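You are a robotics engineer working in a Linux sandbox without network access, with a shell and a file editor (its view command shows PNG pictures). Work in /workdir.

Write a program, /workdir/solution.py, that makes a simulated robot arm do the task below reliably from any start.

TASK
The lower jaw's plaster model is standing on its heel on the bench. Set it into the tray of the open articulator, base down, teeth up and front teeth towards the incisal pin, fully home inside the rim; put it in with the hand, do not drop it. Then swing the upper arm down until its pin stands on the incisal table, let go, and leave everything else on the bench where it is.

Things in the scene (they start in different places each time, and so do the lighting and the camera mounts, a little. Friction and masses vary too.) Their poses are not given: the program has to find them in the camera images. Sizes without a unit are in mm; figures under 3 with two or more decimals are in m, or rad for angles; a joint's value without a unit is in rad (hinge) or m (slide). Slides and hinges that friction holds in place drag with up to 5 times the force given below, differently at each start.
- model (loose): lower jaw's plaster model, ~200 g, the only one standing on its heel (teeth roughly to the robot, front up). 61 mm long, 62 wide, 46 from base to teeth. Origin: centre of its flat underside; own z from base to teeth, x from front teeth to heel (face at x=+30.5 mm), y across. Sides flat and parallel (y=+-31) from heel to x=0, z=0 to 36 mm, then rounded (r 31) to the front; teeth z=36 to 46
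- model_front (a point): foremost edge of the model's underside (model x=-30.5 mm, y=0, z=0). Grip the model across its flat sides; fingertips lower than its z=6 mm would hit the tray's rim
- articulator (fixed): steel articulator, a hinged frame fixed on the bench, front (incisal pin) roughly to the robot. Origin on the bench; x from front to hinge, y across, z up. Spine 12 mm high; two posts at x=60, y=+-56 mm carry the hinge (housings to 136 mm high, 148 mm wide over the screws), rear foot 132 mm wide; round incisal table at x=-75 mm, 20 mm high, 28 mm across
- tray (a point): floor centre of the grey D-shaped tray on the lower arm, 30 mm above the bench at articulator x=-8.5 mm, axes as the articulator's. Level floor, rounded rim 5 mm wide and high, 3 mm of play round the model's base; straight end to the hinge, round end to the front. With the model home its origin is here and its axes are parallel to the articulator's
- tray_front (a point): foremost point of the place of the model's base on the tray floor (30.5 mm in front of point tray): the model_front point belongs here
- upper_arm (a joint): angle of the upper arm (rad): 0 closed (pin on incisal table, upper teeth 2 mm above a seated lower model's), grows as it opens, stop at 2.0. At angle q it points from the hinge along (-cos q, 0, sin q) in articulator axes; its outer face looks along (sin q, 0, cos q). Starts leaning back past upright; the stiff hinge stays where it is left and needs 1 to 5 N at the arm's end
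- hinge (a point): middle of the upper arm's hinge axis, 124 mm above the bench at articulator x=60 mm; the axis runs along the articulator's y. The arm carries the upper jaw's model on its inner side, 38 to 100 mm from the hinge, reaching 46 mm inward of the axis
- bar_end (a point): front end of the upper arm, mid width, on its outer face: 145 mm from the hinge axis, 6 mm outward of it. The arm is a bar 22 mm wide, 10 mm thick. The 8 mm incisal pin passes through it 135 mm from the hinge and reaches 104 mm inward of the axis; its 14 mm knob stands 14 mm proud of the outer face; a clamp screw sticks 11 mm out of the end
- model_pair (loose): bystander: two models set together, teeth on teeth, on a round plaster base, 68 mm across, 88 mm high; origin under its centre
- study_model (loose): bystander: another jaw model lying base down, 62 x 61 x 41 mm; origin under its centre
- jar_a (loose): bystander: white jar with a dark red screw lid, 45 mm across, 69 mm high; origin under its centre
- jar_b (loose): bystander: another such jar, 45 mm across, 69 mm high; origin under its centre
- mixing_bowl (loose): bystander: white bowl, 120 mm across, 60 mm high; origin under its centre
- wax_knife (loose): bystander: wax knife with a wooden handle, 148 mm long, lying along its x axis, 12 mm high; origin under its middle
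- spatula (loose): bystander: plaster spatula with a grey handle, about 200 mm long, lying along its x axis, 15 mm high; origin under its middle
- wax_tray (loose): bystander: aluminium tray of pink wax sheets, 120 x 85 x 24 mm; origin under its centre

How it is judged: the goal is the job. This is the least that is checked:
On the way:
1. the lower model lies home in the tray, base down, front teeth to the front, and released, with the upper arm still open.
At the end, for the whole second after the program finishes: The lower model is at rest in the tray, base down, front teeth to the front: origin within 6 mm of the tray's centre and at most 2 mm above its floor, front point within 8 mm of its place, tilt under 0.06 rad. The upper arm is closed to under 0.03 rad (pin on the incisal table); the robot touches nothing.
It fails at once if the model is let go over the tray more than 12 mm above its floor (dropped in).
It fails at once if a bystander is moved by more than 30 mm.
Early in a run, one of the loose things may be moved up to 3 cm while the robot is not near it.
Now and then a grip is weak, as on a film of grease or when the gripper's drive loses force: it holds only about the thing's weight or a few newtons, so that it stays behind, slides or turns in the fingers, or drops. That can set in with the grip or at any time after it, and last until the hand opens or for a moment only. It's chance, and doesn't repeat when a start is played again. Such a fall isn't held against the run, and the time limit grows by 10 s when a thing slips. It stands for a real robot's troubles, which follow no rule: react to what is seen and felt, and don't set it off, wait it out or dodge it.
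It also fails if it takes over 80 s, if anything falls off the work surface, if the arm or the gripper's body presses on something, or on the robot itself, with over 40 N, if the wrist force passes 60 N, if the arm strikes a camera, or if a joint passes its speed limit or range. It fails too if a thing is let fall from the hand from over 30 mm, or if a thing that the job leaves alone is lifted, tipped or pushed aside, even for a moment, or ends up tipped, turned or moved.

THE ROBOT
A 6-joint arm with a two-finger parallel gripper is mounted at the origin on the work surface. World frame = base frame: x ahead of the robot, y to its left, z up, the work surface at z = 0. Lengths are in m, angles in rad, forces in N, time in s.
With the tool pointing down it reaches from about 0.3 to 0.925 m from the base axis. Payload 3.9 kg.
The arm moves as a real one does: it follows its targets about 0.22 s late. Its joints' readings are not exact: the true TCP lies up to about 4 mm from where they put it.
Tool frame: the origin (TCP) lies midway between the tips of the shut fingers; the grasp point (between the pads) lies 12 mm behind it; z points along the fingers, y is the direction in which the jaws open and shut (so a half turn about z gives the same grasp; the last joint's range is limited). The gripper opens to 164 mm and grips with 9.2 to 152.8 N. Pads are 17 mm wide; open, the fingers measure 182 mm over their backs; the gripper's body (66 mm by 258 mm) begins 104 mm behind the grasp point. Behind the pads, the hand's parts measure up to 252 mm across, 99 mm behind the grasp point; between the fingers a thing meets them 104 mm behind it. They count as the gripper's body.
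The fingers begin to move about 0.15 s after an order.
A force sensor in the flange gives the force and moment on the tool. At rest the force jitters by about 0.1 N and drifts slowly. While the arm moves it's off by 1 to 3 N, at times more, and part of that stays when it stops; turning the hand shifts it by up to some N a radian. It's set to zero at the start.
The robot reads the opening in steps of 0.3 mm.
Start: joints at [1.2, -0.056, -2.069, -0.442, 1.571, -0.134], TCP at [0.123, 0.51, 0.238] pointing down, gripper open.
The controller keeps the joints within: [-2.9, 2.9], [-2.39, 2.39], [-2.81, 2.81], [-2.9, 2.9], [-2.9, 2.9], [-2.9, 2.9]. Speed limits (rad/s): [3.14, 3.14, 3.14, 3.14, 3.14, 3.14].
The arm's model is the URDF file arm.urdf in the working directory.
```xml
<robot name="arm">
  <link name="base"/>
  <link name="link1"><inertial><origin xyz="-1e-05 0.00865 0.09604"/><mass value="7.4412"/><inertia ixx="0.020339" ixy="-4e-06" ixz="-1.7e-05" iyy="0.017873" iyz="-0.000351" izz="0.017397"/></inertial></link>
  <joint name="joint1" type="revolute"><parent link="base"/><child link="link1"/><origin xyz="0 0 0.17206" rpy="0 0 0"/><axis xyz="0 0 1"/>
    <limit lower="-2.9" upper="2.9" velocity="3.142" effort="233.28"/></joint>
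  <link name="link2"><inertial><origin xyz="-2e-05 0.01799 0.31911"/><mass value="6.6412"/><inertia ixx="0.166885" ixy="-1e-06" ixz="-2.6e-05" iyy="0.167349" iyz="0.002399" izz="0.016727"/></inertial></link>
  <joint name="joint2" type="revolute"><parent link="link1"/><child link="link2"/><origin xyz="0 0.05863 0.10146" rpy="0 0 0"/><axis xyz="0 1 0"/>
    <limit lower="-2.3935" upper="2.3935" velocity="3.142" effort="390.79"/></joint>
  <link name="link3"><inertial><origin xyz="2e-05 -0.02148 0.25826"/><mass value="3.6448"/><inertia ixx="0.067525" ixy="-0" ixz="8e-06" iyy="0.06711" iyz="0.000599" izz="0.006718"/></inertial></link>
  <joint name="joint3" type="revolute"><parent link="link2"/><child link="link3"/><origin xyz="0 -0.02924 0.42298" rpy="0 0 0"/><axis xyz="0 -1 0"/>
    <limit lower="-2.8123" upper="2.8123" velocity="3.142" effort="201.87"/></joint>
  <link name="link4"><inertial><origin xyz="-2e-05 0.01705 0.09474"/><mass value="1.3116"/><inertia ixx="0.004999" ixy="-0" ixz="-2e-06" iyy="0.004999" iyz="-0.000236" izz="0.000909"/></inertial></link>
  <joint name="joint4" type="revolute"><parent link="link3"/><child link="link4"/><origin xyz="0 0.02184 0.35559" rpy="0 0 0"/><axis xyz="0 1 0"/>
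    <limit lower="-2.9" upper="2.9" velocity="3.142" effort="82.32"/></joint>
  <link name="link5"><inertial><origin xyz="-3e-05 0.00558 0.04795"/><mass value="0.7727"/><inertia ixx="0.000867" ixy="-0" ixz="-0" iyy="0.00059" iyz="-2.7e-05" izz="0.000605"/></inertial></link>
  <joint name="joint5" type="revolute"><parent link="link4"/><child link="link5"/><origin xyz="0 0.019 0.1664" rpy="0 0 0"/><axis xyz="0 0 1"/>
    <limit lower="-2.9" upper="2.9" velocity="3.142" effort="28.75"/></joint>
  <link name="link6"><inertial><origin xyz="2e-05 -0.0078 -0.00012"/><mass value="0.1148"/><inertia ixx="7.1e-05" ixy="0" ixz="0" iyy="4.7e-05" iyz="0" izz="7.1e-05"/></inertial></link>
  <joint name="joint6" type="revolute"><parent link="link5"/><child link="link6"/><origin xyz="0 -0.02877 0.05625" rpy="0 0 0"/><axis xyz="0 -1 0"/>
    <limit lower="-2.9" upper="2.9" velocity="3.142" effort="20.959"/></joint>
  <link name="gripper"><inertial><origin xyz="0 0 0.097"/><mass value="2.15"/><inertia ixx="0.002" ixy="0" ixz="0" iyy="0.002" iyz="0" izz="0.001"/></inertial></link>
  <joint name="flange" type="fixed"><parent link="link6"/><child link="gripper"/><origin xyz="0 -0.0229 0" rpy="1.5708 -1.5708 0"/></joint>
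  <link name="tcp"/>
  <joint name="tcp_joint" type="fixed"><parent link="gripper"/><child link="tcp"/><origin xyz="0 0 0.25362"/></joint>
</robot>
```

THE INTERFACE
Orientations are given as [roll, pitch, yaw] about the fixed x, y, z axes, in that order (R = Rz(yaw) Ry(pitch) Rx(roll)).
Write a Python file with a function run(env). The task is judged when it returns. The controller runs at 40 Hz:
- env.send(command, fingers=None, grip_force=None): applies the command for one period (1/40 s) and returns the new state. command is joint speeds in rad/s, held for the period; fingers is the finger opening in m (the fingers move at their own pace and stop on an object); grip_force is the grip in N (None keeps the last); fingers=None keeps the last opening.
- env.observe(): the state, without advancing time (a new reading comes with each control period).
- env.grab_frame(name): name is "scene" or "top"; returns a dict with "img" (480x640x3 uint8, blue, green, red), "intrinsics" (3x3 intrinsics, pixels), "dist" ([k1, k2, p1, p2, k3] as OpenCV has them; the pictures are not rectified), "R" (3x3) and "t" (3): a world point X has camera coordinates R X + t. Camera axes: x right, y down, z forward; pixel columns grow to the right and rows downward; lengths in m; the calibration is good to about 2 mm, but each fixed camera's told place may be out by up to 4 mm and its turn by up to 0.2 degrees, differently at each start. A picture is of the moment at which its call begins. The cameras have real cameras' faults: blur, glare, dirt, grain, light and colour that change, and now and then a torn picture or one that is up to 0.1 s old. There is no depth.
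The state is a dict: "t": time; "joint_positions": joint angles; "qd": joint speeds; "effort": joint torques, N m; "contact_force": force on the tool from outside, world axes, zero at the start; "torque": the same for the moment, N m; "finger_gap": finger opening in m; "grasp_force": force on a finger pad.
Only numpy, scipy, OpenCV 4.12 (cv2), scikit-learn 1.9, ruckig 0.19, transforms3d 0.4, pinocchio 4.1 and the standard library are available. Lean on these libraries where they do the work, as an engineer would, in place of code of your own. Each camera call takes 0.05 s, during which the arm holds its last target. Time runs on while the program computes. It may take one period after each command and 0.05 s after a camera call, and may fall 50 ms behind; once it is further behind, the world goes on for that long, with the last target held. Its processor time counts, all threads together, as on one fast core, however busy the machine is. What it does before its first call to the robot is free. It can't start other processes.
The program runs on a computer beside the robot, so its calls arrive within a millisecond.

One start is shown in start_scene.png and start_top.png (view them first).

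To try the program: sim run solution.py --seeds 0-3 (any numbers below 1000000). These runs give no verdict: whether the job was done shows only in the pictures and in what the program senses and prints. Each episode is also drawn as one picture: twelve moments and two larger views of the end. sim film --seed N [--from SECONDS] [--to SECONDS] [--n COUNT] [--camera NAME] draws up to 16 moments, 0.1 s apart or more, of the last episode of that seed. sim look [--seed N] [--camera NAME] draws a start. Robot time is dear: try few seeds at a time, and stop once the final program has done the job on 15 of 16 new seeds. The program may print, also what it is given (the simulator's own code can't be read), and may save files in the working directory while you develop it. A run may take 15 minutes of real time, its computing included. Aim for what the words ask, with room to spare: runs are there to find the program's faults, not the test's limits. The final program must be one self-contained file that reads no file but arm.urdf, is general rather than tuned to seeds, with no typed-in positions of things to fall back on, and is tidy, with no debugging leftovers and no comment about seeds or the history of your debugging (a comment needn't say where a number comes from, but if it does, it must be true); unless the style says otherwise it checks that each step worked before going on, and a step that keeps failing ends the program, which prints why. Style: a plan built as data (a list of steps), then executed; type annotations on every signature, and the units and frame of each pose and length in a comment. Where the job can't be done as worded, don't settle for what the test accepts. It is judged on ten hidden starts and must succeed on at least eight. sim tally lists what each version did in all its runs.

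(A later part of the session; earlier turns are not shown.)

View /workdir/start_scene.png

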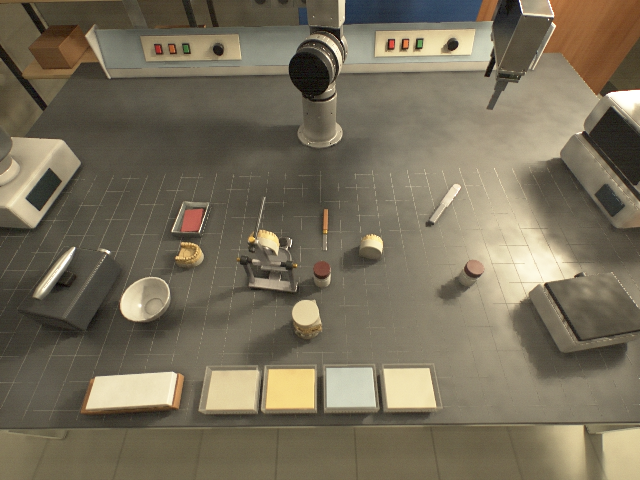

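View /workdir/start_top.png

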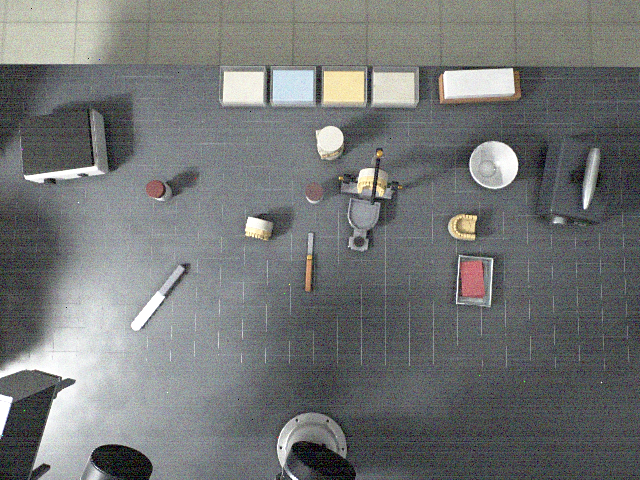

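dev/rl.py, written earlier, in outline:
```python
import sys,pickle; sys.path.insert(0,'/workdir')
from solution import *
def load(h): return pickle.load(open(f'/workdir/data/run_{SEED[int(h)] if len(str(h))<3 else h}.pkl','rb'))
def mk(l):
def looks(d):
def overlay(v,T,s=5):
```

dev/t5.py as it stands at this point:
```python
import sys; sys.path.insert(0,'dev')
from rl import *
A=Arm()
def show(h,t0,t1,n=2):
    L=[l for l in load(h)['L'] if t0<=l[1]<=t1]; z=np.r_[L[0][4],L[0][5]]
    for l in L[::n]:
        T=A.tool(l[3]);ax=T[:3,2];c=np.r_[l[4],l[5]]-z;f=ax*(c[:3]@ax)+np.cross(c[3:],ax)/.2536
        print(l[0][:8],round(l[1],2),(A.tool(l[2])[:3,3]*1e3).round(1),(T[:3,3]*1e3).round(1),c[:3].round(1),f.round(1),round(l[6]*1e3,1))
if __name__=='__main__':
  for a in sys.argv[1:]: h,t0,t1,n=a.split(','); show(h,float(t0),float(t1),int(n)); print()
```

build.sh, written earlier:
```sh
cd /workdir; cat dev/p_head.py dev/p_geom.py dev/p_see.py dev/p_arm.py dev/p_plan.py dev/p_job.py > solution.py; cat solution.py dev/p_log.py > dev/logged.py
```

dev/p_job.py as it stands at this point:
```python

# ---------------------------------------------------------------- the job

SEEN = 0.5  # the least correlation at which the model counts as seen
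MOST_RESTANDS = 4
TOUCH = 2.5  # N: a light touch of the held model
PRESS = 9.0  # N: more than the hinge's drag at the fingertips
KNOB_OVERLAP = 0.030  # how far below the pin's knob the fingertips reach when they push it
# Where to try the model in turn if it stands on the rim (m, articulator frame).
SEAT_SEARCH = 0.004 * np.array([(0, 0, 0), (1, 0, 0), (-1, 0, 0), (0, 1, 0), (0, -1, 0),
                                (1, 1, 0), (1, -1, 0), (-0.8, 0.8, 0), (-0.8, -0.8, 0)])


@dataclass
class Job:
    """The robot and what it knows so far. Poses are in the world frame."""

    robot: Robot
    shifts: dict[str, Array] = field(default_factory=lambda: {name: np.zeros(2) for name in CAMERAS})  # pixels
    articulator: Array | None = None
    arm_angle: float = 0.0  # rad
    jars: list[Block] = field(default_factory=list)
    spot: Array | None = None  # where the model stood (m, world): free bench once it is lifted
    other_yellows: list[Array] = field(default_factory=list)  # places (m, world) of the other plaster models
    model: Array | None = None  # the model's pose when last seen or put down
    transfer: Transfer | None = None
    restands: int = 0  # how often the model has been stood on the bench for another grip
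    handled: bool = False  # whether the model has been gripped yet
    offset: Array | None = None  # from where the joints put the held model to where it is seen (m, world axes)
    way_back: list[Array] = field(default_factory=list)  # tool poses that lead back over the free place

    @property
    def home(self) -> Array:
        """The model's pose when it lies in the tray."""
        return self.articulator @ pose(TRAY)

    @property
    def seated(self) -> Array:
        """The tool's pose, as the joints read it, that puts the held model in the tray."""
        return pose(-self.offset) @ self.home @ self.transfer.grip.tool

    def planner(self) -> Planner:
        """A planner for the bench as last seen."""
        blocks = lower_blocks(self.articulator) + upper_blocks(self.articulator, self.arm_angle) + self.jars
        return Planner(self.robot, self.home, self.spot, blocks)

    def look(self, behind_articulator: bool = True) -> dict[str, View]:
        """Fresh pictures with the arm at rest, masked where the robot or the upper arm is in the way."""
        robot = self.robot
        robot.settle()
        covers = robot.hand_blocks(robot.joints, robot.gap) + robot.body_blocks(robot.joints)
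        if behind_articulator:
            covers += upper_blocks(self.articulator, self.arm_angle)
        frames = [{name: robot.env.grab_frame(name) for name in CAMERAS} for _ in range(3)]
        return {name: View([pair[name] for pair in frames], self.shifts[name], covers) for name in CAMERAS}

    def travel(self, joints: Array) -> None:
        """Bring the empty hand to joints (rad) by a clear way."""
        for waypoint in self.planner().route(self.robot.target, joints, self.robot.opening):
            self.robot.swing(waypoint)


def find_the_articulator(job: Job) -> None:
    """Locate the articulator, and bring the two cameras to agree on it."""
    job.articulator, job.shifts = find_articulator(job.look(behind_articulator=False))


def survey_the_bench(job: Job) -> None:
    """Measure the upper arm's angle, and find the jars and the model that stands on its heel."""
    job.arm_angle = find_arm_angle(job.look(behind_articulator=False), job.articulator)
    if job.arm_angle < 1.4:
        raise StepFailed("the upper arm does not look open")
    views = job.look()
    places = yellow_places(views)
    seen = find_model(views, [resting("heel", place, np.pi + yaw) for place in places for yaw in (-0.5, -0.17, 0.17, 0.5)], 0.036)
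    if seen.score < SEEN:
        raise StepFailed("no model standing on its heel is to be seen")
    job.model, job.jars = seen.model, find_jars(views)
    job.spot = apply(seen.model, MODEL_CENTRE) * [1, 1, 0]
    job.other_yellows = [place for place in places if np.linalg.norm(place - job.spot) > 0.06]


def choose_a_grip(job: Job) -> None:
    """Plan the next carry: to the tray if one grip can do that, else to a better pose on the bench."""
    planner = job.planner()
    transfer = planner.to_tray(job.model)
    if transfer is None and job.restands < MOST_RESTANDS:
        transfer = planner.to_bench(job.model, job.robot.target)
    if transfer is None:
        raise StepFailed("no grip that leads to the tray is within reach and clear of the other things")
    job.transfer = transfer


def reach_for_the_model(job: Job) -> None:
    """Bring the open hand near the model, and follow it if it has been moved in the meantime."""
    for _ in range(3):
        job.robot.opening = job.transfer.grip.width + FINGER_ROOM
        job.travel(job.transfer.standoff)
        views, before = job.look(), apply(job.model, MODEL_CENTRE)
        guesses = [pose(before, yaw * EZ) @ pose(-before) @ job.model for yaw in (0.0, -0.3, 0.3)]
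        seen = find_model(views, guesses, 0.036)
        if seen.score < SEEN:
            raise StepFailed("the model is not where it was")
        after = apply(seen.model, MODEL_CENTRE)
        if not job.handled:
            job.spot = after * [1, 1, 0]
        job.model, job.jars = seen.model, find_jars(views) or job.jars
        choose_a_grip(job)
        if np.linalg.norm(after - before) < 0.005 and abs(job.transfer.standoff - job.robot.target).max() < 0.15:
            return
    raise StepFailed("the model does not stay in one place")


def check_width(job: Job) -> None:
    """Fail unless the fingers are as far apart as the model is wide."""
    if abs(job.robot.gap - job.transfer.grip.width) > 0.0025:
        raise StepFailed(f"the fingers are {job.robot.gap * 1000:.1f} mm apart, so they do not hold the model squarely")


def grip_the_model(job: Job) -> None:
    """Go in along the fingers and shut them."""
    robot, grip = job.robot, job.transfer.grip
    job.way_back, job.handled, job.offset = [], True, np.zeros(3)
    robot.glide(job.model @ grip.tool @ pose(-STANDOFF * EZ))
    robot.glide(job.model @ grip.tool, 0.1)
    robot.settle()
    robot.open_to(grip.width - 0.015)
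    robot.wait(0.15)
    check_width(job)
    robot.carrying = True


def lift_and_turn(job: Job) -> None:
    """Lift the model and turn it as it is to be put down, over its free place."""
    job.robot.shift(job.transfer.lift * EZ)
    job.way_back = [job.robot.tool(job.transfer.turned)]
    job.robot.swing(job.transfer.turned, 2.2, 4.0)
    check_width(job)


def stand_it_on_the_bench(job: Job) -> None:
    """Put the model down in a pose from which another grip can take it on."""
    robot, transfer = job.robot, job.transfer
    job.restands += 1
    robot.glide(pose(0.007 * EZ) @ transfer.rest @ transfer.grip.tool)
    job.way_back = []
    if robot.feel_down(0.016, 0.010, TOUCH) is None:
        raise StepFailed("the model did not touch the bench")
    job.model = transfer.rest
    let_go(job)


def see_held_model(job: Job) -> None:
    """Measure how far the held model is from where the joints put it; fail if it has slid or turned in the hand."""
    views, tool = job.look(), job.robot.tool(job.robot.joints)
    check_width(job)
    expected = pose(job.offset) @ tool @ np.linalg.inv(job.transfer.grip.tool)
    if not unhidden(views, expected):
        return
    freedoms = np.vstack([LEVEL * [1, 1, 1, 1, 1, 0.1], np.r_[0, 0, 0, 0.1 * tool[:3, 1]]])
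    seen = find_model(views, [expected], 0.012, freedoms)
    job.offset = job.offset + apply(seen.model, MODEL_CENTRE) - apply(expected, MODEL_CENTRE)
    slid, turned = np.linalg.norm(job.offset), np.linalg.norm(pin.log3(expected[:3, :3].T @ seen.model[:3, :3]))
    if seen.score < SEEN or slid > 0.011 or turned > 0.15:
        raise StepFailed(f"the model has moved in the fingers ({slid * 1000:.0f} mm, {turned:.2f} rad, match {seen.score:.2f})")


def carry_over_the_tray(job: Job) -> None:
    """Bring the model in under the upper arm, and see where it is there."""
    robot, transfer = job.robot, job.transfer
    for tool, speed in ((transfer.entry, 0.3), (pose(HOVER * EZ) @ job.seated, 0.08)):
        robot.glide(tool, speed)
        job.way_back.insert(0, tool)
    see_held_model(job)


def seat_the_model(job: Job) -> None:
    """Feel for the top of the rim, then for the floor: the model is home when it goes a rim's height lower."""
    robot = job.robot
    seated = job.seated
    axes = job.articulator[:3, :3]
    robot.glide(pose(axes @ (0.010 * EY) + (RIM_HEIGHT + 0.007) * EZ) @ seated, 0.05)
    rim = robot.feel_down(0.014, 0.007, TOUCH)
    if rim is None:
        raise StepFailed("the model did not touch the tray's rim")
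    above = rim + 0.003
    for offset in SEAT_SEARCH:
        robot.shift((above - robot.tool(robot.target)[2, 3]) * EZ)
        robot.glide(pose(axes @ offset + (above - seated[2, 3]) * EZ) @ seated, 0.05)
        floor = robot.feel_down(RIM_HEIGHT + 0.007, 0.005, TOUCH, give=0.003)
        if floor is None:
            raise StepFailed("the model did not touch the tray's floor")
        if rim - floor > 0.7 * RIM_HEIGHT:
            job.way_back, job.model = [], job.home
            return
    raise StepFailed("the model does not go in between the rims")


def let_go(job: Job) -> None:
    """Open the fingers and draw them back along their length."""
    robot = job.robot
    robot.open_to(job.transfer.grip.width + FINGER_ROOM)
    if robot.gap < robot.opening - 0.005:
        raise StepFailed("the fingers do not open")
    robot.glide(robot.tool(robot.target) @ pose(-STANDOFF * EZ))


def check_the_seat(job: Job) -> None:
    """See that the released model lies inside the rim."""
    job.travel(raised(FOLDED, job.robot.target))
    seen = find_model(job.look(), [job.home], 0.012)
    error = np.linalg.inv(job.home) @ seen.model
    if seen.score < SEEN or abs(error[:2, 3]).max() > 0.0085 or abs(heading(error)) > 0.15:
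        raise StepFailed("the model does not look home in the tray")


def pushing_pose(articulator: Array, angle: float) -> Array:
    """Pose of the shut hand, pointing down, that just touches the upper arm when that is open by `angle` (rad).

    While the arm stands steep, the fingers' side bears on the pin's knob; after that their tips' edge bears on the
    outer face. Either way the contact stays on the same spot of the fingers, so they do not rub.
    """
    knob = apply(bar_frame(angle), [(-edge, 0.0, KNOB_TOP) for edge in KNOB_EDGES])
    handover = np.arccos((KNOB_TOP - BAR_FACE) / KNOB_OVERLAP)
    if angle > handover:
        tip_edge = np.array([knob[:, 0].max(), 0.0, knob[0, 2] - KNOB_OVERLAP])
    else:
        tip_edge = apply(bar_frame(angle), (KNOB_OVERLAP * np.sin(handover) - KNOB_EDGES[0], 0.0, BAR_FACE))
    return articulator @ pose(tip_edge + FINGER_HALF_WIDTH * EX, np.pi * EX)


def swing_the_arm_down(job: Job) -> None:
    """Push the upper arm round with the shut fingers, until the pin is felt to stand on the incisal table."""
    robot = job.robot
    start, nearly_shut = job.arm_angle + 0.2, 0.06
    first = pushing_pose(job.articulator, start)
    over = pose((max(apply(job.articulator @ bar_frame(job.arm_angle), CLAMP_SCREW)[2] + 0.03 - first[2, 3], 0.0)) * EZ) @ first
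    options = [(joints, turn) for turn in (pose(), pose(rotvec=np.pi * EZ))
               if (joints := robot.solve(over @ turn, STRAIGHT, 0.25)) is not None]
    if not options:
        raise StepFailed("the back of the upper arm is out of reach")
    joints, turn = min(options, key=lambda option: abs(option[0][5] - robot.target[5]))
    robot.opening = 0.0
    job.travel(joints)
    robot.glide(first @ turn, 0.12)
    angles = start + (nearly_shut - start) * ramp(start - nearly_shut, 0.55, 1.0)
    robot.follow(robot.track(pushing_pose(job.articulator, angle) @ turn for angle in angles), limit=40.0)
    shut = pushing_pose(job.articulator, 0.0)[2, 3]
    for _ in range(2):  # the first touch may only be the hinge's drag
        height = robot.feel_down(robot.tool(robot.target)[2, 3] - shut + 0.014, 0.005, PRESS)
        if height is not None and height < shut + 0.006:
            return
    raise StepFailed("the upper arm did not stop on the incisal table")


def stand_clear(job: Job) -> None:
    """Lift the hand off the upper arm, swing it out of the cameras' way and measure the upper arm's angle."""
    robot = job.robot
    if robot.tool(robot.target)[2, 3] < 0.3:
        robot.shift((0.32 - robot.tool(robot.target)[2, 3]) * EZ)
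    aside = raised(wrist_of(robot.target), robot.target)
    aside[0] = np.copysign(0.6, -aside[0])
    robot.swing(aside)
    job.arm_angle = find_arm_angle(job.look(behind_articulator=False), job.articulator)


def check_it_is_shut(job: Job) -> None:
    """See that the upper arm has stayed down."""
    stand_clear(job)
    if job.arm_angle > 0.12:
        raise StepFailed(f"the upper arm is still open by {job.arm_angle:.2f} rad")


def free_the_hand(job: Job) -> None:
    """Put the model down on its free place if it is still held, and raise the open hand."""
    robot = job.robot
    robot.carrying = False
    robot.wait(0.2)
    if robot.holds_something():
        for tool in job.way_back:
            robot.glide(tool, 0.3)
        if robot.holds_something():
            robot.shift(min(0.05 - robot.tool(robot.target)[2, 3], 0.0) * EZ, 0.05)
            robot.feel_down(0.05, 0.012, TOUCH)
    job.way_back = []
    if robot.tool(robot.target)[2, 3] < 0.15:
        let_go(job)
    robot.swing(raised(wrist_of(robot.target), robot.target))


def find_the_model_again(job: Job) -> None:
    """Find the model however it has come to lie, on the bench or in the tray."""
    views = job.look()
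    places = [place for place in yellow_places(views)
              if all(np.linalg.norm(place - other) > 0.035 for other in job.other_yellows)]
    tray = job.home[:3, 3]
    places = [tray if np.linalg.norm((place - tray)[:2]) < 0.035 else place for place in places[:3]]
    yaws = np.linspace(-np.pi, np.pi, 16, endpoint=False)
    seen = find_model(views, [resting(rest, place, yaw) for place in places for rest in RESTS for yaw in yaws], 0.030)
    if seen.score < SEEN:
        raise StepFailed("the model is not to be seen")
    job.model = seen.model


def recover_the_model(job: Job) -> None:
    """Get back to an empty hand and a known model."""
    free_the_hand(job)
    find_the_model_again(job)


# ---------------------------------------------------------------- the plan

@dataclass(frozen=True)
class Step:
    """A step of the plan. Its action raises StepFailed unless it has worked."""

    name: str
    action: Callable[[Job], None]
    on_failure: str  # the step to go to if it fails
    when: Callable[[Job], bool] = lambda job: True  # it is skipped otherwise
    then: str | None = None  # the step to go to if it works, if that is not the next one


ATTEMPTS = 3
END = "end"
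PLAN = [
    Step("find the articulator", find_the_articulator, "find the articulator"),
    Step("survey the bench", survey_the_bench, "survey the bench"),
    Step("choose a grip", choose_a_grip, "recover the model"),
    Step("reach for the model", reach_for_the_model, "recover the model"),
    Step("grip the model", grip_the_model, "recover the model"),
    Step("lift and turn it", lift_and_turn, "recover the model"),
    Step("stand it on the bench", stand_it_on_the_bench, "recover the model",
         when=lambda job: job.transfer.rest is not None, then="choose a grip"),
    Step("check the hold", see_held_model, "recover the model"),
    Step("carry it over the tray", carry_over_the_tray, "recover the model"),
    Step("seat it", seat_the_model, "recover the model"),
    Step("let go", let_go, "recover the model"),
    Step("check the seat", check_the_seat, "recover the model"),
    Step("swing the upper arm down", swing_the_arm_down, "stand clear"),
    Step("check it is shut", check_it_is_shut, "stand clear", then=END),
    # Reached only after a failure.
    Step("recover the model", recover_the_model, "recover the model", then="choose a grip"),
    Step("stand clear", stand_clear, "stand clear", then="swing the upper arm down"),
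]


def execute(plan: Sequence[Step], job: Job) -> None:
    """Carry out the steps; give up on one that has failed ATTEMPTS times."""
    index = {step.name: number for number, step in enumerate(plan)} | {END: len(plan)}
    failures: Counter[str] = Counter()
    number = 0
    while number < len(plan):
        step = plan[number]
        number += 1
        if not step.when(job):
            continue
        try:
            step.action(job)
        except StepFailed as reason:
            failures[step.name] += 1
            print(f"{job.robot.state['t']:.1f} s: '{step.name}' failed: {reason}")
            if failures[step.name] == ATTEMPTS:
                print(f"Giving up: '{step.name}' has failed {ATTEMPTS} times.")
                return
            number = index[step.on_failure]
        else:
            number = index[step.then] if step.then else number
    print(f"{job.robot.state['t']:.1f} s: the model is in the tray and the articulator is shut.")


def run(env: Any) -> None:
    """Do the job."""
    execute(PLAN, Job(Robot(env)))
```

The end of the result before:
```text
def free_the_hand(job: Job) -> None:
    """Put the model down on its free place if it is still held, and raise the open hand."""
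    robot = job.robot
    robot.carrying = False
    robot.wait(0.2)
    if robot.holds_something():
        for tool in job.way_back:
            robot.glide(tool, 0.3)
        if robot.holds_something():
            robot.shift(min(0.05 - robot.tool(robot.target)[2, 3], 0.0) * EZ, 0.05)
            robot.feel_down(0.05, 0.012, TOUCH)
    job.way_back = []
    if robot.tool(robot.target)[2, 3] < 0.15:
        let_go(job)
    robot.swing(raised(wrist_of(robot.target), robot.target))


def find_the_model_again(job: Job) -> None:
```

```bash
cd /workdir; python3 - <<'E'
exec(open('dev/sub.py').read())
between('p_job.py',"    if robot.holds_something():\n        for tool","    job.way_back = []\n    if robot.tool",'''    while job.way_back and robot.holds_something():
        robot.glide(job.way_back.pop(0), 0.3)
        if not job.way_back:
            robot.shift(min(0.05 - robot.tool(robot.target)[2, 3], 0.0) * EZ, 0.05)
    if robot.holds_something():
        robot.feel_down(robot.tool(robot.target)[2, 3], 0.012, TOUCH)
''')
E
sh dev/build.sh; time sim run dev/logged.py --seeds 3-7
```

```text
seed 3: ran (50.59 s, 0.72 s of it while the program computed)
  peaks (forces smoothed over 0.04 s; joint_speed as a share of its limit): {'wrist_N': 30.95, 'joint_speed': 0.7}
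  printed:
      0.0 find the articulator  dF 0.7 gap 164.0 gf 0
       fit 0.77 views [1.0, 1.0] at [0.526 0.143 0.028] down [ 1. -0. -0.]
      0.2 survey the bench (array([ 0.546, -0.166]), 0.04, 'q', 1.63, [array([ 0.43, -0.4 ]), array([ 0.63, -0.01]), array([0.63, 0.36])]) dF 0.9 gap 164.0 gf 0
      1.3 choose a grip tray 30 [ 0.3   0.64 -1.4   2.2  -1.34 -2.72] 0.05 [-0.    0.3  -2.08  1.31 -1.8  -0.14]
       fit 0.79 views [0.68, 1.0] d [21.1 -8. ] rot [ 0.024 -0.    -0.   ]
       fit 0.78 views [0.85, 1.0] d [-0.4 -0.2] rot [-0.027  0.     0.   ]
      1.3 reach for the model  dF 5.3 gap 90.1 gf 0
      7.7 grip the model  dF 1.8 gap 61.7 gf 0
     10.5 lift and turn it  dF 6.1 gap 61.7 gf 70
       fit 0.72 views [0.83, 0.77] d [-4.6  2.8] rot [-0.     0.015 -0.008]
     13.0 check the hold  dF 0.9 gap 61.7 gf 70
       fit 0.69 views [0.59, 0.0] d [0.7 2.2] rot [-0.    -0.014 -0.002]
     13.5 carry it over the tray  dF 2.5 gap 61.7 gf 70
       feel (57.4, 'model z', 8.9) th 2.5
       feel (53.0, 'model z', 4.5) th 2.5
     16.4 seat it  dF 12.3 gap 61.7 gf 70
     20.9 let go  dF 6.3 gap 90.1 gf 0
       fit 0.68 views [0.81, 0.06] d [-1.5  0.6] rot [ 0.    -0.    -0.065]
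     22.2 check the seat  dF 6.2 gap 90.1 gf 0
       feel (132.1, 'model z', 83.6) th 9.0
     23.7 swing the upper arm down  dF 25.4 gap 0.6 gf 0
     33.6 check it is shut (array([ 0.546, -0.166]), 0.04, 'q', 1.63, [array([ 0.43, -0.4 ]), array([ 0.63, -0.01])]) dF 1.8 gap 0.6 gf 13
    33.7 s: 'check it is shut' failed: the hand met something
     33.7 stand clear  dF 33.7 gap 0.6 gf 0
       feel (132.1, 'model z', 83.6) th 9.0
     36.9 swing the upper arm down  dF 21.6 gap 0.6 gf 0
     41.4 check it is shut (array([ 0.546, -0.166]), 0.04, 'q', 0.02, [array([ 0.43, -0.4 ]), array([ 0.63, -0.01])]) dF 1.5 gap 0.6 gf 10
    41.5 s: 'check it is shut' failed: the hand met something
     41.5 stand clear  dF 30.4 gap 0.6 gf 0
       feel (132.1, 'model z', 83.6) th 9.0
     44.7 swing the upper arm down  dF 21.7 gap 0.6 gf 0
     49.2 check it is shut (array([ 0.546, -0.166]), 0.04, 'q', 0.02, [array([ 0.43, -0.4 ]), array([ 0.63, -0.01])]) dF 1.9 gap 0.6 gf 10
    49.3 s: 'check it is shut' failed: the hand met something
    Giving up: 'check it is shut' has failed 3 times.
    log f9ba2d
seed 4: ran (65.41 s, 2.71 s of it while the program computed)
  peaks (forces smoothed over 0.04 s; joint_speed as a share of its limit): {'wrist_N': 29.11, 'joint_speed': 0.7}
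  printed:
      0.0 find the articulator  dF 0.4 gap 164.0 gf 0
       fit 0.81 views [1.0, 1.0] at [ 0.559 -0.166  0.028] down [ 1. -0. -0.]
      0.2 survey the bench (array([0.603, 0.162]), -0.2, 'q', 1.72, [array([ 0.41, -0.39]), array([0.61, 0.  ]), array([0.66, 0.35])]) dF 0.7 gap 164.0 gf 0
      1.3 choose a grip tray 30 [-0.52  0.66 -1.35  2.2  -1.73  2.86] 0.05 [-0.52  0.37 -1.97  1.34 -1.77 -0.12]
       fit 0.80 views [1.0, 1.0] d [17.6 -8.8] rot [ 0.007 -0.    -0.   ]
       fit 0.81 views [1.0, 1.0] d [0.1 0.3] rot [-0.015 -0.     0.   ]
       fit 0.81 views [1.0, 1.0] d [ 0.1 -0. ] rot [ 0.002 -0.    -0.   ]
      1.3 reach for the model  dF 7.7 gap 90.1 gf 0
     12.8 grip the model  dF 3.2 gap 61.4 gf 0
     15.4 lift and turn it  dF 2.7 gap 49.2 gf 0
    16.0 s: 'lift and turn it' failed: the model slipped out of the fingers
       fit 0.82 views [1.0, 1.0] at [ 0.579 -0.172  0.028] down [ 1. -0. -0.]
     16.0 recover the model  dF 5.1 gap 90.1 gf 0
     19.1 choose a grip tray 30 [-0.49  0.7  -1.27  2.23 -1.71 -0.24] 0.05 [-0.15  0.47 -1.74  1.55 -1.02 -2.78]
       fit 0.81 views [1.0, 1.0] d [-0.  -0.1] rot [ 0.  0. -0.]
     19.1 reach for the model  dF 6.1 gap 90.1 gf 0
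     23.1 grip the model  dF 1.8 gap 61.7 gf 0
     25.8 lift and turn it  dF 8.1 gap 61.7 gf 70
       fit 0.68 views [0.12, 0.59] d [-0.8  3.6] rot [0.    0.018 0.004]
     28.3 check the hold  dF 1.1 gap 61.7 gf 70
       fit 0.62 views [0.72, 0.0] d [-7.6  0.3] rot [0.    0.008 0.   ]
     28.8 carry it over the tray  dF 3.3 gap 61.7 gf 70
       feel (61.7, 'model z', 13.2) th 2.5
       feel (56.9, 'model z', 8.4) th 2.5
     31.9 seat it  dF 12.6 gap 61.7 gf 70
     36.0 let go  dF 8.2 gap 90.1 gf 0
       fit 0.68 views [1.0, 0.01] d [0.9 0.7] rot [0.    0.    0.003]
     37.3 check the seat  dF 5.5 gap 90.1 gf 0
       feel (132.1, 'model z', 83.6) th 9.0
     38.8 swing the upper arm down  dF 26.2 gap 0.6 gf 0
     49.2 check it is shut (array([0.603, 0.162]), -0.2, 'q', 1.72, [array([0.61, 0.  ]), array([0.66, 0.35])]) dF 1.8 gap 0.6 gf 12
    49.3 s: 'check it is shut' failed: the hand met something
     49.3 stand clear  dF 33.2 gap 0.6 gf 0
       feel (132.1, 'model z', 83.6) th 9.0
     52.3 swing the upper arm down  dF 20.1 gap 0.6 gf 0
     56.6 check it is shut (array([0.603, 0.162]), -0.2, 'q', 0.06, [array([0.61, 0.  ]), array([0.66, 0.35])]) dF 1.8 gap 0.6 gf 9
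    56.7 s: 'check it is shut' failed: the hand met something
     56.7 stand clear  dF 25.8 gap 0.6 gf 0
       feel (132.1, 'model z', 83.6) th 9.0
     59.7 swing the upper arm down  dF 20.8 gap 0.6 gf 0
     64.0 check it is shut (array([0.603, 0.162]), -0.2, 'q', 0.045, [array([0.61, 0.  ]), array([0.66, 0.35])]) dF 1.6 gap 0.6 gf 9
    64.1 s: 'check it is shut' failed: the hand met something
    Giving up: 'check it is shut' has failed 3 times.
    log 5bf2fb
seed 5: ran (60.57 s, 2.07 s of it while the program computed)
  peaks (forces smoothed over 0.04 s; joint_speed as a share of its limit): {'wrist_N': 31.38, 'joint_speed': 0.7}
  printed:
      0.0 find the articulator  dF 0.7 gap 164.0 gf 0
       fit 0.78 views [1.0, 1.0] at [0.578 0.19  0.028] down [ 1. -0. -0.]
      0.2 survey the bench (array([ 0.543, -0.171]), -0.11, 'q', 1.825, [array([ 0.38, -0.37]), array([ 0.63, -0.01]), array([0.69, 0.34])]) dF 0.7 gap 164.0 gf 0
      1.3 choose a grip tray 30 [ 0.39  0.84 -1.06  2.38 -1.27 -2.58] 0.05 [ 0.1   0.41 -1.89  1.37 -1.76 -0.11]
       fit 0.74 views [0.97, 1.0] d [-26.2  11.9] rot [-0.029 -0.     0.   ]
       fit 0.76 views [1.0, 1.0] d [-0.1 -0. ] rot [-0.002  0.     0.   ]
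      1.3 reach for the model  dF 7.3 gap 90.1 gf 0
      8.0 grip the model  dF 4.8 gap 61.7 gf 0
     10.7 lift and turn it  dF 2.8 gap 48.4 gf 0
    11.3 s: 'lift and turn it' failed: the model slipped out of the fingers
       fit 0.77 views [1.0, 1.0] at [0.552 0.202 0.028] down [ 1. -0. -0.]
     11.3 recover the model  dF 4.4 gap 90.1 gf 0
     14.5 choose a grip tray 30 [ 0.43  0.8  -1.14  2.35 -1.26 -2.56] 0.05 [ 0.12  0.37 -1.95  1.35 -1.77 -0.12]
       fit 0.75 views [1.0, 1.0] d [-0.1  0.1] rot [-0.014  0.     0.   ]
     14.5 reach for the model  dF 4.4 gap 90.1 gf 0
     17.5 grip the model  dF 4.7 gap 61.7 gf 0
     20.1 lift and turn it  dF 8.8 gap 61.7 gf 70
       fit 0.73 views [0.81, 0.7] d [-2.6 -0.3] rot [0.    0.072 0.009]
     22.6 check the hold  dF 1.2 gap 61.7 gf 70
       fit 0.80 views [0.79, 0.11] d [-0.3  5.3] rot [-0.    -0.008 -0.008]
     23.1 carry it over the tray  dF 3.9 gap 61.7 gf 70
       feel (56.3, 'model z', 7.8) th 2.5
       feel (52.2, 'model z', 3.7) th 2.5
     26.3 seat it  dF 10.8 gap 61.7 gf 70
     30.8 let go  dF 7.3 gap 90.1 gf 0
       fit 0.78 views [0.96, 0.14] d [1.1 1.1] rot [ 0.    -0.    -0.016]
     32.1 check the seat  dF 5.7 gap 90.1 gf 0
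       feel (132.1, 'model z', 83.6) th 9.0
     33.7 swing the upper arm down  dF 25.2 gap 0.6 gf 0
     43.6 check it is shut (array([ 0.543, -0.171]), -0.11, 'q', 1.825, [array([ 0.38, -0.37]), array([ 0.63, -0.01])]) dF 1.9 gap 0.6 gf 11
    43.7 s: 'check it is shut' failed: the hand met something
     43.7 stand clear  dF 34.5 gap 0.6 gf 0
       feel (132.1, 'model z', 83.6) th 9.0
     46.9 swing the upper arm down  dF 20.2 gap 0.6 gf 0
     51.4 check it is shut (array([ 0.543, -0.171]), -0.11, 'q', 0.02, [array([ 0.38, -0.37]), array([ 0.63, -0.01])]) dF 2.1 gap 0.6 gf 10
    51.5 s: 'check it is shut' failed: the hand met something
     51.5 stand clear  dF 28.9 gap 0.6 gf 0
       feel (132.1, 'model z', 83.6) th 9.0
     54.7 swing the upper arm down  dF 21.1 gap 0.6 gf 0
     59.2 check it is shut (array([ 0.543, -0.171]), -0.11, 'q', 0.02, [array([ 0.38, -0.37]), array([ 0.63, -0.01])]) dF 2.0 gap 0.6 gf 10
    59.3 s: 'check it is shut' failed: the hand met something
    Giving up: 'check it is shut' has failed 3 times.
    log ea48b8
seed 6: ran (49.82 s, 0.84 s of it while the program computed)
  peaks (forces smoothed over 0.04 s; joint_speed as a share of its limit): {'wrist_N': 25.47, 'joint_speed': 0.7}
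  printed:
      0.0 find the articulator  dF 0.6 gap 164.0 gf 0
       fit 0.84 views [1.0, 1.0] at [ 0.588 -0.149  0.028] down [ 1. -0. -0.]
      0.2 survey the bench (array([0.576, 0.147]), -0.06, 'q', 1.63, [array([ 0.63, -0.  ]), array([ 0.44, -0.39])]) dF 0.7 gap 164.0 gf 0
      1.3 choose a grip tray 30 [-0.49  0.72 -1.24  2.26 -1.77  2.79] 0.05 [-0.46  0.41 -1.9   1.37 -1.76 -0.11]
       fit 0.77 views [1.0, 1.0] d [23.7 -2.5] rot [ 0.01 -0.   -0.  ]
       fit 0.77 views [1.0, 1.0] d [ 0. -0.] rot [ 0.003  0.    -0.   ]
      1.3 reach for the model  dF 7.1 gap 90.1 gf 0
      8.1 grip the model  dF 2.6 gap 61.7 gf 0
     10.7 lift and turn it  dF 8.1 gap 61.7 gf 70
       fit 0.67 views [0.84, 0.76] d [-4.7  3.6] rot [ 0.    -0.059  0.005]
     13.4 check the hold  dF 1.0 gap 61.7 gf 70
       fit 0.59 views [0.62, 0.03] d [-2.2 -2.1] rot [ 0.    -0.022  0.003]
     13.8 carry it over the tray  dF 2.8 gap 61.7 gf 70
       feel (57.6, 'model z', 9.1) th 2.5
       feel (52.8, 'model z', 4.3) th 2.5
     16.8 seat it  dF 12.2 gap 61.7 gf 70
     21.5 let go  dF 8.2 gap 90.1 gf 0
       fit 0.65 views [0.91, 0.03] d [1.  1.2] rot [ 0.    -0.    -0.009]
     22.8 check the seat  dF 5.1 gap 90.1 gf 0
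       feel (132.1, 'model z', 83.6) th 9.0
     24.3 swing the upper arm down  dF 22.0 gap 0.6 gf 0
     33.8 check it is shut (array([0.576, 0.147]), -0.06, 'q', 1.63, [array([ 0.63, -0.  ])]) dF 1.9 gap 0.6 gf 9
    33.9 s: 'check it is shut' failed: the hand met something
     33.9 stand clear  dF 29.0 gap 0.6 gf 0
       feel (132.1, 'model z', 83.6) th 9.0
     36.8 swing the upper arm down  dF 19.0 gap 0.6 gf 0
     41.1 check it is shut (array([0.576, 0.147]), -0.06, 'q', 0.04, [array([ 0.63, -0.  ])]) dF 1.9 gap 0.6 gf 9
    41.2 s: 'check it is shut' failed: the hand met something
     41.2 stand clear  dF 27.8 gap 0.6 gf 0
       feel (132.1, 'model z', 83.6) th 9.0
     44.2 swing the upper arm down  dF 20.2 gap 0.6 gf 0
     48.4 check it is shut (array([0.576, 0.147]), -0.06, 'q', 0.04, [array([ 0.63, -0.  ])]) dF 1.7 gap 0.6 gf 9
    48.5 s: 'check it is shut' failed: the hand met something
    Giving up: 'check it is shut' has failed 3 times.
    log 2b5254
seed 7: ran (58.98 s, 1.11 s of it while the program computed)
  peaks (forces smoothed over 0.04 s; joint_speed as a share of its limit): {'wrist_N': 27.28, 'joint_speed': 0.7}
  printed:
      0.0 find the articulator  dF 0.8 gap 164.0 gf 0
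       fit 0.76 views [1.0, 1.0] at [0.563 0.191 0.028] down [ 1. -0. -0.]
      0.2 survey the bench (array([ 0.559, -0.13 ]), -0.14, 'q', 1.7, [array([0.63, 0.01]), array([ 0.44, -0.4 ]), array([0.66, 0.34])]) dF 0.8 gap 164.0 gf 0
      1.3 choose a grip BENCH 50 [ 0.25  0.41 -1.85  1.59 -1.5   0.06] 0.015 [ 0.4   0.68 -1.54  1.69 -1.18  0.36]
       fit 0.76 views [1.0, 1.0] d [-14.2  -7.6] rot [ 0.007  0.    -0.   ]
       fit 0.76 views [1.0, 1.0] d [ 0. -0.] rot [-0.001 -0.     0.   ]
      1.3 reach for the model  dF 6.7 gap 90.1 gf 0
      7.9 grip the model  dF 1.9 gap 61.7 gf 0
     10.4 lift and turn it  dF 4.6 gap 61.7 gf 70
       feel (16.0, 'model z', -29.3) th 2.5
     11.6 stand it on the bench  dF 14.3 gap 90.1 gf 0
     14.4 choose a grip tray 30 [ 0.36  0.72 -1.26  2.26 -1.34 -2.71] 0.05 [ 0.08  0.36 -1.98  1.34 -1.78 -0.12]
       fit 0.79 views [1.0, 1.0] d [0.9 1. ] rot [ 0.039 -0.    -0.   ]
     14.4 reach for the model  dF 4.8 gap 90.1 gf 0
     16.8 grip the model  dF 1.8 gap 61.7 gf 0
     19.4 lift and turn it  dF 7.2 gap 61.7 gf 70
       fit 0.60 views [0.81, 0.69] d [-6.3  6.2] rot [-0.     0.011 -0.001]
     21.9 check the hold  dF 1.3 gap 61.7 gf 70
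       fit 0.66 views [0.66, 0.01] d [0.3 0.5] rot [-0.    -0.016 -0.003]
     22.4 carry it over the tray  dF 2.5 gap 61.7 gf 70
       feel (59.6, 'model z', 11.1) th 2.5
       feel (55.2, 'model z', 6.7) th 2.5
     25.5 seat it  dF 11.0 gap 61.7 gf 70
     29.7 let go  dF 7.7 gap 90.1 gf 0
       fit 0.67 views [0.85, 0.11] d [0.6 1.3] rot [0.    0.    0.004]
     31.0 check the seat  dF 5.1 gap 90.1 gf 0
       feel (132.1, 'model z', 83.6) th 9.0
     32.6 swing the upper arm down  dF 21.9 gap 0.6 gf 0
     42.3 check it is shut (array([ 0.559, -0.13 ]), -0.14, 'q', 1.7, [array([ 0.43, -0.4 ]), array([0.63, 0.01])]) dF 1.8 gap 0.6 gf 10
    42.3 s: 'check it is shut' failed: the hand met something
     42.3 stand clear  dF 30.5 gap 0.6 gf 0
       feel (132.1, 'model z', 83.6) th 9.0
     45.5 swing the upper arm down  dF 21.6 gap 0.6 gf 0
     49.9 check it is shut (array([ 0.559, -0.13 ]), -0.14, 'q', 0.025, [array([ 0.43, -0.4 ]), array([0.63, 0.01])]) dF 2.4 gap 0.6 gf 10
    50.0 s: 'check it is shut' failed: the hand met something
     50.0 stand clear  dF 30.2 gap 0.6 gf 0
       feel (132.1, 'model z', 83.6) th 9.0
     53.2 swing the upper arm down  dF 21.3 gap 0.6 gf 0
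     57.6 check it is shut (array([ 0.559, -0.13 ]), -0.14, 'q', 0.025, [array([ 0.43, -0.4 ]), array([0.63, 0.01])]) dF 2.0 gap 0.6 gf 10
    57.7 s: 'check it is shut' failed: the hand met something
    Giving up: 'check it is shut' has failed 3 times.
    log e3c1b2
seed 3 drawn, picture: /workdir/pics/film_23_3.png
seed 4 drawn, picture: /workdir/pics/film_23_4.png
seed 5 drawn, picture: /workdir/pics/film_23_5.png
seed 6 drawn, picture: /workdir/pics/film_23_6.png
seed 7 drawn, picture: /workdir/pics/film_23_7.png
5 run

real	4m29.013s
user	0m0.055s
sys	0m0.012s
```

```bash
cd /workdir; python3 - <<'E'
import sys; sys.path.insert(0,'dev')
from rl import *
A=Arm()
for h,t0,t1 in ((4,14.9,16.1),(5,10.2,11.4),(5,19.6,20.9)):
    for l in [l for l in load(h)['L'] if t0<l[1]<t1][::3]: print(h,l[0][:6],round(l[1],2),round(A.tool(l[3])[2,3]*1e3,1),l[4].round(1),l[5].round(2),round(l[6]*1e3,1),round(l[7],1))
E
python3 dev/t5.py 5,37.8,43.7,8
```

View /workdir/pics/film_23_7.png

```text
4 grip t 14.91 13.8 [ 0.6  3.2 -1.2] [0.31 1.18 0.02] 90.1 0.0
4 grip t 14.98 13.7 [ 0.9  3.1 -0.8] [0.29 1.18 0.03] 89.0 0.0
4 grip t 15.06 13.6 [ 0.3  3.2 -0.8] [0.3  1.18 0.03] 80.9 0.0
4 grip t 15.13 13.5 [ 0.9  3.  -1. ] [0.3  1.18 0.01] 70.3 0.0
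4 grip t 15.21 13.5 [ 0.5  3.3 -0.5] [0.3  1.17 0.03] 61.4 70.0
4 grip t 15.28 13.5 [0.7 3.3 0.3] [0.31 1.12 0.03] 61.4 70.0
4 grip t 15.36 13.5 [0.4 3.3 0. ] [0.29 1.09 0.04] 61.4 70.0
4 lift a 15.43 13.5 [ 0.4  2.9 -0.8] [ 0.21  1.19 -0.04] 62.0 12.5
4 lift a 15.51 13.5 [ 0.5  3.  -1.3] [ 0.23  1.23 -0.03] 62.0 5.1
4 lift a 15.58 13.7 [ 0.8  3.5 -2.2] [0.32 1.25 0.04] 62.0 4.9
4 lift a 15.66 15.9 [ 0.6  2.6 -3. ] [ 0.23  1.3  -0.03] 62.0 4.9
4 lift a 15.73 21.3 [ 0.8  2.6 -3.2] [ 0.25  1.3  -0.02] 62.0 4.9
4 lift a 15.81 29.5 [-0.3  3.4 -2.1] [0.29 1.25 0.03] 62.0 4.9
4 lift a 15.88 39.1 [0.8 2.4 1.8] [0.25 0.94 0.02] 58.1 4.9
4 lift a 15.96 48.2 [ 0.7  3.7 -0.1] [0.28 0.99 0.04] 53.1 4.8
4 recove 16.03 54.8 [0.4 2.8 0. ] [0.3  1.1  0.03] 48.4 0.0
5 grip t 10.22 13.7 [ 0.8 -1.  -0.1] [ 0.16  1.13 -0.04] 90.1 0.0
5 grip t 10.3 13.6 [ 0.9 -1.2 -0.3] [ 0.14  1.12 -0.05] 86.7 0.0
5 grip t 10.38 13.6 [ 0.9 -1.3  0.1] [ 0.15  1.12 -0.05] 77.3 0.0
5 grip t 10.45 13.5 [ 1.  -0.8  0. ] [ 0.16  1.13 -0.04] 66.7 0.0
5 grip t 10.53 13.5 [ 0.2 -1.   1.4] [ 0.14  1.04 -0.05] 61.7 70.0
5 grip t 10.6 13.5 [ 0.3 -0.7  1. ] [ 0.13  1.05 -0.06] 61.7 70.0
5 lift a 10.68 13.5 [ 0.4 -0.9  1. ] [ 0.13  1.07 -0.05] 61.7 70.0
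5 lift a 10.75 13.4 [ 0.8 -1.2  0.3] [ 0.09  1.12 -0.1 ] 62.0 7.6
5 lift a 10.82 13.5 [ 0.6 -1.1 -0.2] [ 0.1   1.19 -0.08] 62.0 4.8
5 lift a 10.9 14.0 [ 0.3 -0.6 -1.5] [0.29 1.21 0.02] 62.0 4.7
5 lift a 10.97 17.3 [ 0.9 -0.1 -1.3] [0.27 1.25 0.01] 62.0 4.7
5 lift a 11.05 23.8 [ 1.2 -0.5 -0.4] [ 0.21  1.21 -0.03] 62.0 4.7
5 lift a 11.12 32.6 [ 1.  -1.  -1.3] [ 0.15  1.22 -0.03] 61.7 4.6
5 lift a 11.2 42.3 [ 0.4 -0.8  3.2] [ 0.12  0.93 -0.05] 56.7 4.8
5 lift a 11.28 50.6 [0.5 0.4 0.5] [0.25 1.12 0.01] 51.2 0.1
5 recove 11.35 56.4 [ 1.1 -0.9  0.8] [ 0.13  1.06 -0.02] 47.8 0.0
5 grip t 19.61 14.0 [ 0.9 -1.3  0.7] [ 0.17  1.11 -0.05] 90.1 0.0
5 grip t 19.68 13.8 [ 1.2 -0.9  1. ] [ 0.17  1.11 -0.05] 90.1 0.0
5 grip t 19.76 13.7 [ 0.9 -1.1  0.8] [ 0.18  1.1  -0.05] 89.0 0.0
5 grip t 19.83 13.6 [ 1.  -1.3  0.9] [ 0.16  1.08 -0.06] 80.9 0.0
5 grip t 19.91 13.5 [ 1.1 -1.3  1.1] [ 0.17  1.11 -0.04] 70.3 0.0
5 grip t 19.98 13.5 [ 0.5 -1.1  1.5] [ 0.14  1.07 -0.05] 61.7 70.0
5 grip t 20.06 13.5 [ 0.5 -1.2  1.4] [ 0.15  1.07 -0.05] 61.7 70.0
5 grip t 20.13 13.5 [ 0.6 -1.   1.9] [ 0.15  1.06 -0.05] 61.7 70.0
5 lift a 20.21 13.5 [ 0.5 -1.2  1.9] [ 0.16  1.08 -0.04] 61.7 70.0
5 lift a 20.28 13.5 [ 0.  -1.5  1.7] [ 0.14  1.14 -0.08] 61.7 70.0
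5 lift a 20.36 13.6 [ 1.2 -1.4 -1.7] [ 0.25  1.4  -0.03] 61.7 70.0
5 lift a 20.43 15.7 [ 0.6 -1.3 -3.1] [ 0.22  1.47 -0.05] 61.7 70.0
5 lift a 20.51 21.1 [ 1.1 -0.7 -3.3] [ 0.22  1.47 -0.03] 61.7 70.0
5 lift a 20.58 29.4 [ 0.8 -0.7 -2.1] [ 0.22  1.44 -0.03] 61.7 70.0
5 lift a 20.66 39.0 [ 0.1 -1.5 -1. ] [ 0.24  1.39 -0.04] 61.7 70.0
5 lift a 20.73 47.9 [ 0.5 -1.7 -1.2] [ 0.22  1.32 -0.04] 61.7 70.0
5 lift a 20.81 54.7 [-0.4 -1.1 -1.1] [ 0.18  1.35 -0.03] 61.7 70.0
5 lift a 20.88 58.9 [ 0.6 -2.2 -0.7] [ 0.2   1.34 -0.03] 61.7 70.0
swing th 37.82 [ 691.  -187.2  203.1] [ 691.7 -187.5  225.8] [0. 0. 0.] [ 0.  0. -0.] 0.6
swing th 38.02 [ 691.  -187.2  200.3] [ 691.3 -187.3  207. ] [-0.1  0.4 -1.1] [-0.   0.2 -1.1] 0.6
swing th 38.22 [ 688.6 -187.   201.7] [ 691.3 -187.3  202.3] [-0.2 -0.1  0.2] [-0.2  0.1  0.2] 0.6
swing th 38.42 [ 681.2 -186.1  205.9] [ 688.5 -186.3  202.1] [ 1.1 -0.5 -1.4] [ 0.3 -0.1 -1.4] 0.6
swing th 38.62 [ 668.7 -184.7  211.7] [ 681.5 -185.9  206.8] [ 0.7 -0.6 -0.9] [ 0.1 -0.1 -0.9] 0.6
swing th 38.82 [ 654.1 -183.1  217. ] [ 669.3 -184.8  212.4] [ 0.3 -0.9 -0.8] [ 0.1 -0.1 -0.8] 0.6
swing th 39.02 [ 638.9 -181.4  220.7] [ 655.1 -183.3  217.5] [ 3.3 -0.6 -1.5] [ 2.4 -0.2 -1.5] 0.6
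swing th 39.22 [ 624.1 -179.7  222.9] [ 639.8 -181.6  221.3] [ 2.7 -0.4  0.6] [ 2.4 -0.2  0.6] 0.6
swing th 39.42 [ 610.  -178.1  223.5] [ 625.2 -179.9  223.4] [ 3.1 -1.2 -0.1] [ 2.5 -0.3 -0.1] 0.6
swing th 39.62 [ 595.9 -176.5  222.6] [ 610.9 -178.3  223.9] [ 3.  -0.3 -0.2] [ 2.1 -0.6 -0.2] 0.6
swing th 39.82 [ 581.9 -175.   220.2] [ 596.7 -176.8  222.9] [ 2.3 -1.  -1.9] [ 2.2 -0.9 -1.9] 0.6
swing th 40.02 [ 568.6 -173.5  216.2] [ 582.8 -175.2  220.5] [ 2.4 -1.2 -1.9] [ 2.4 -1.3 -1.9] 0.6
swing th 40.22 [ 558.8 -172.4  210.9] [ 570.4 -173.8  216.9] [ 3.7 -0.6 -1.2] [ 3.5 -0.5 -1.2] 0.6
swing th 40.42 [ 549.6 -171.4  204.6] [ 559.9 -172.6  211.7] [ 3.3 -1.4 -0.4] [ 3.2 -0.6 -0.4] 0.6
swing th 40.62 [ 541.2 -170.4  197.3] [ 550.7 -171.6  205.3] [ 3.2 -0.3 -0.3] [ 3.1 -0.5 -0.3] 0.6
swing th 40.82 [ 533.6 -169.6  189.1] [ 542.2 -170.6  198.1] [ 2.7 -0.7  0.6] [ 3.  -0.5  0.6] 0.6
swing th 41.02 [ 527.  -168.8  180.2] [ 534.6 -169.8  189.9] [ 3.2 -1.4  0.3] [ 2.8 -0.6  0.3] 0.6
swing th 41.22 [ 521.4 -168.2  170.5] [ 527.9 -169.1  181.1] [ 2.5  0.3 -0.4] [ 2.7 -0.3 -0.4] 0.6
swing th 41.42 [ 516.9 -167.7  160.3] [ 522.4 -168.5  172. ] [2.4 0.2 1. ] [ 2.4 -0.2  1. ] 0.6
swing th 41.62 [ 513.5 -167.3  149.7] [ 517.8 -168.   161.4] [ 2.3 -0.4  1. ] [ 2.4 -0.2  1. ] 0.6
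swing th 41.82 [ 511.7 -167.1  141.4] [ 514.4 -167.6  150.9] [ 2.2 -0.4  1.5] [ 2.  -0.3  1.5] 0.6
swing th 42.02 [ 511.  -167.   136.9] [ 512.4 -167.4  142.7] [ 2.  -0.2  1.3] [ 1.9 -0.3  1.3] 0.6
swing th 42.22 [ 510.9 -167.   136.1] [ 511.6 -167.3  138.2] [ 1.9 -0.9  1.1] [ 1.8 -0.4  1.1] 0.6
swing th 42.42 [ 510.9 -167.   136.1] [ 511.5 -167.3  137. ] [ 1.9 -0.8  1.4] [ 1.8 -0.4  1.4] 0.6
swing th 42.62 [ 510.9 -167.   135.1] [ 511.4 -167.3  136.5] [ 1.4 -0.4  1.4] [ 1.5 -0.4  1.4] 0.6
swing th 42.82 [ 510.9 -167.   134.1] [ 511.3 -167.3  135.6] [ 1.1 -0.2  1.3] [ 1.1 -0.3  1.3] 0.6
swing th 43.02 [ 510.9 -167.   133.1] [ 511.3 -167.3  134.6] [ 0.7 -0.4  1.3] [ 0.4 -0.6  1.3] 0.6
swing th 43.22 [ 510.9 -167.   132.1] [ 511.2 -167.3  133.5] [-0.2 -0.2  1.3] [-0.5 -0.4  1.3] 0.6
swing th 43.42 [ 510.9 -167.   131.1] [ 511.2 -167.3  132.5] [-1.5 -0.3  1.4] [-1.9 -0.1  1.4] 0.6
check it 43.62 [ 510.9 -167.   131.2] [ 511.2 -167.3  132. ] [-17.1   7.2  22.4] [-18.8   7.7  22.4] 0.6
```

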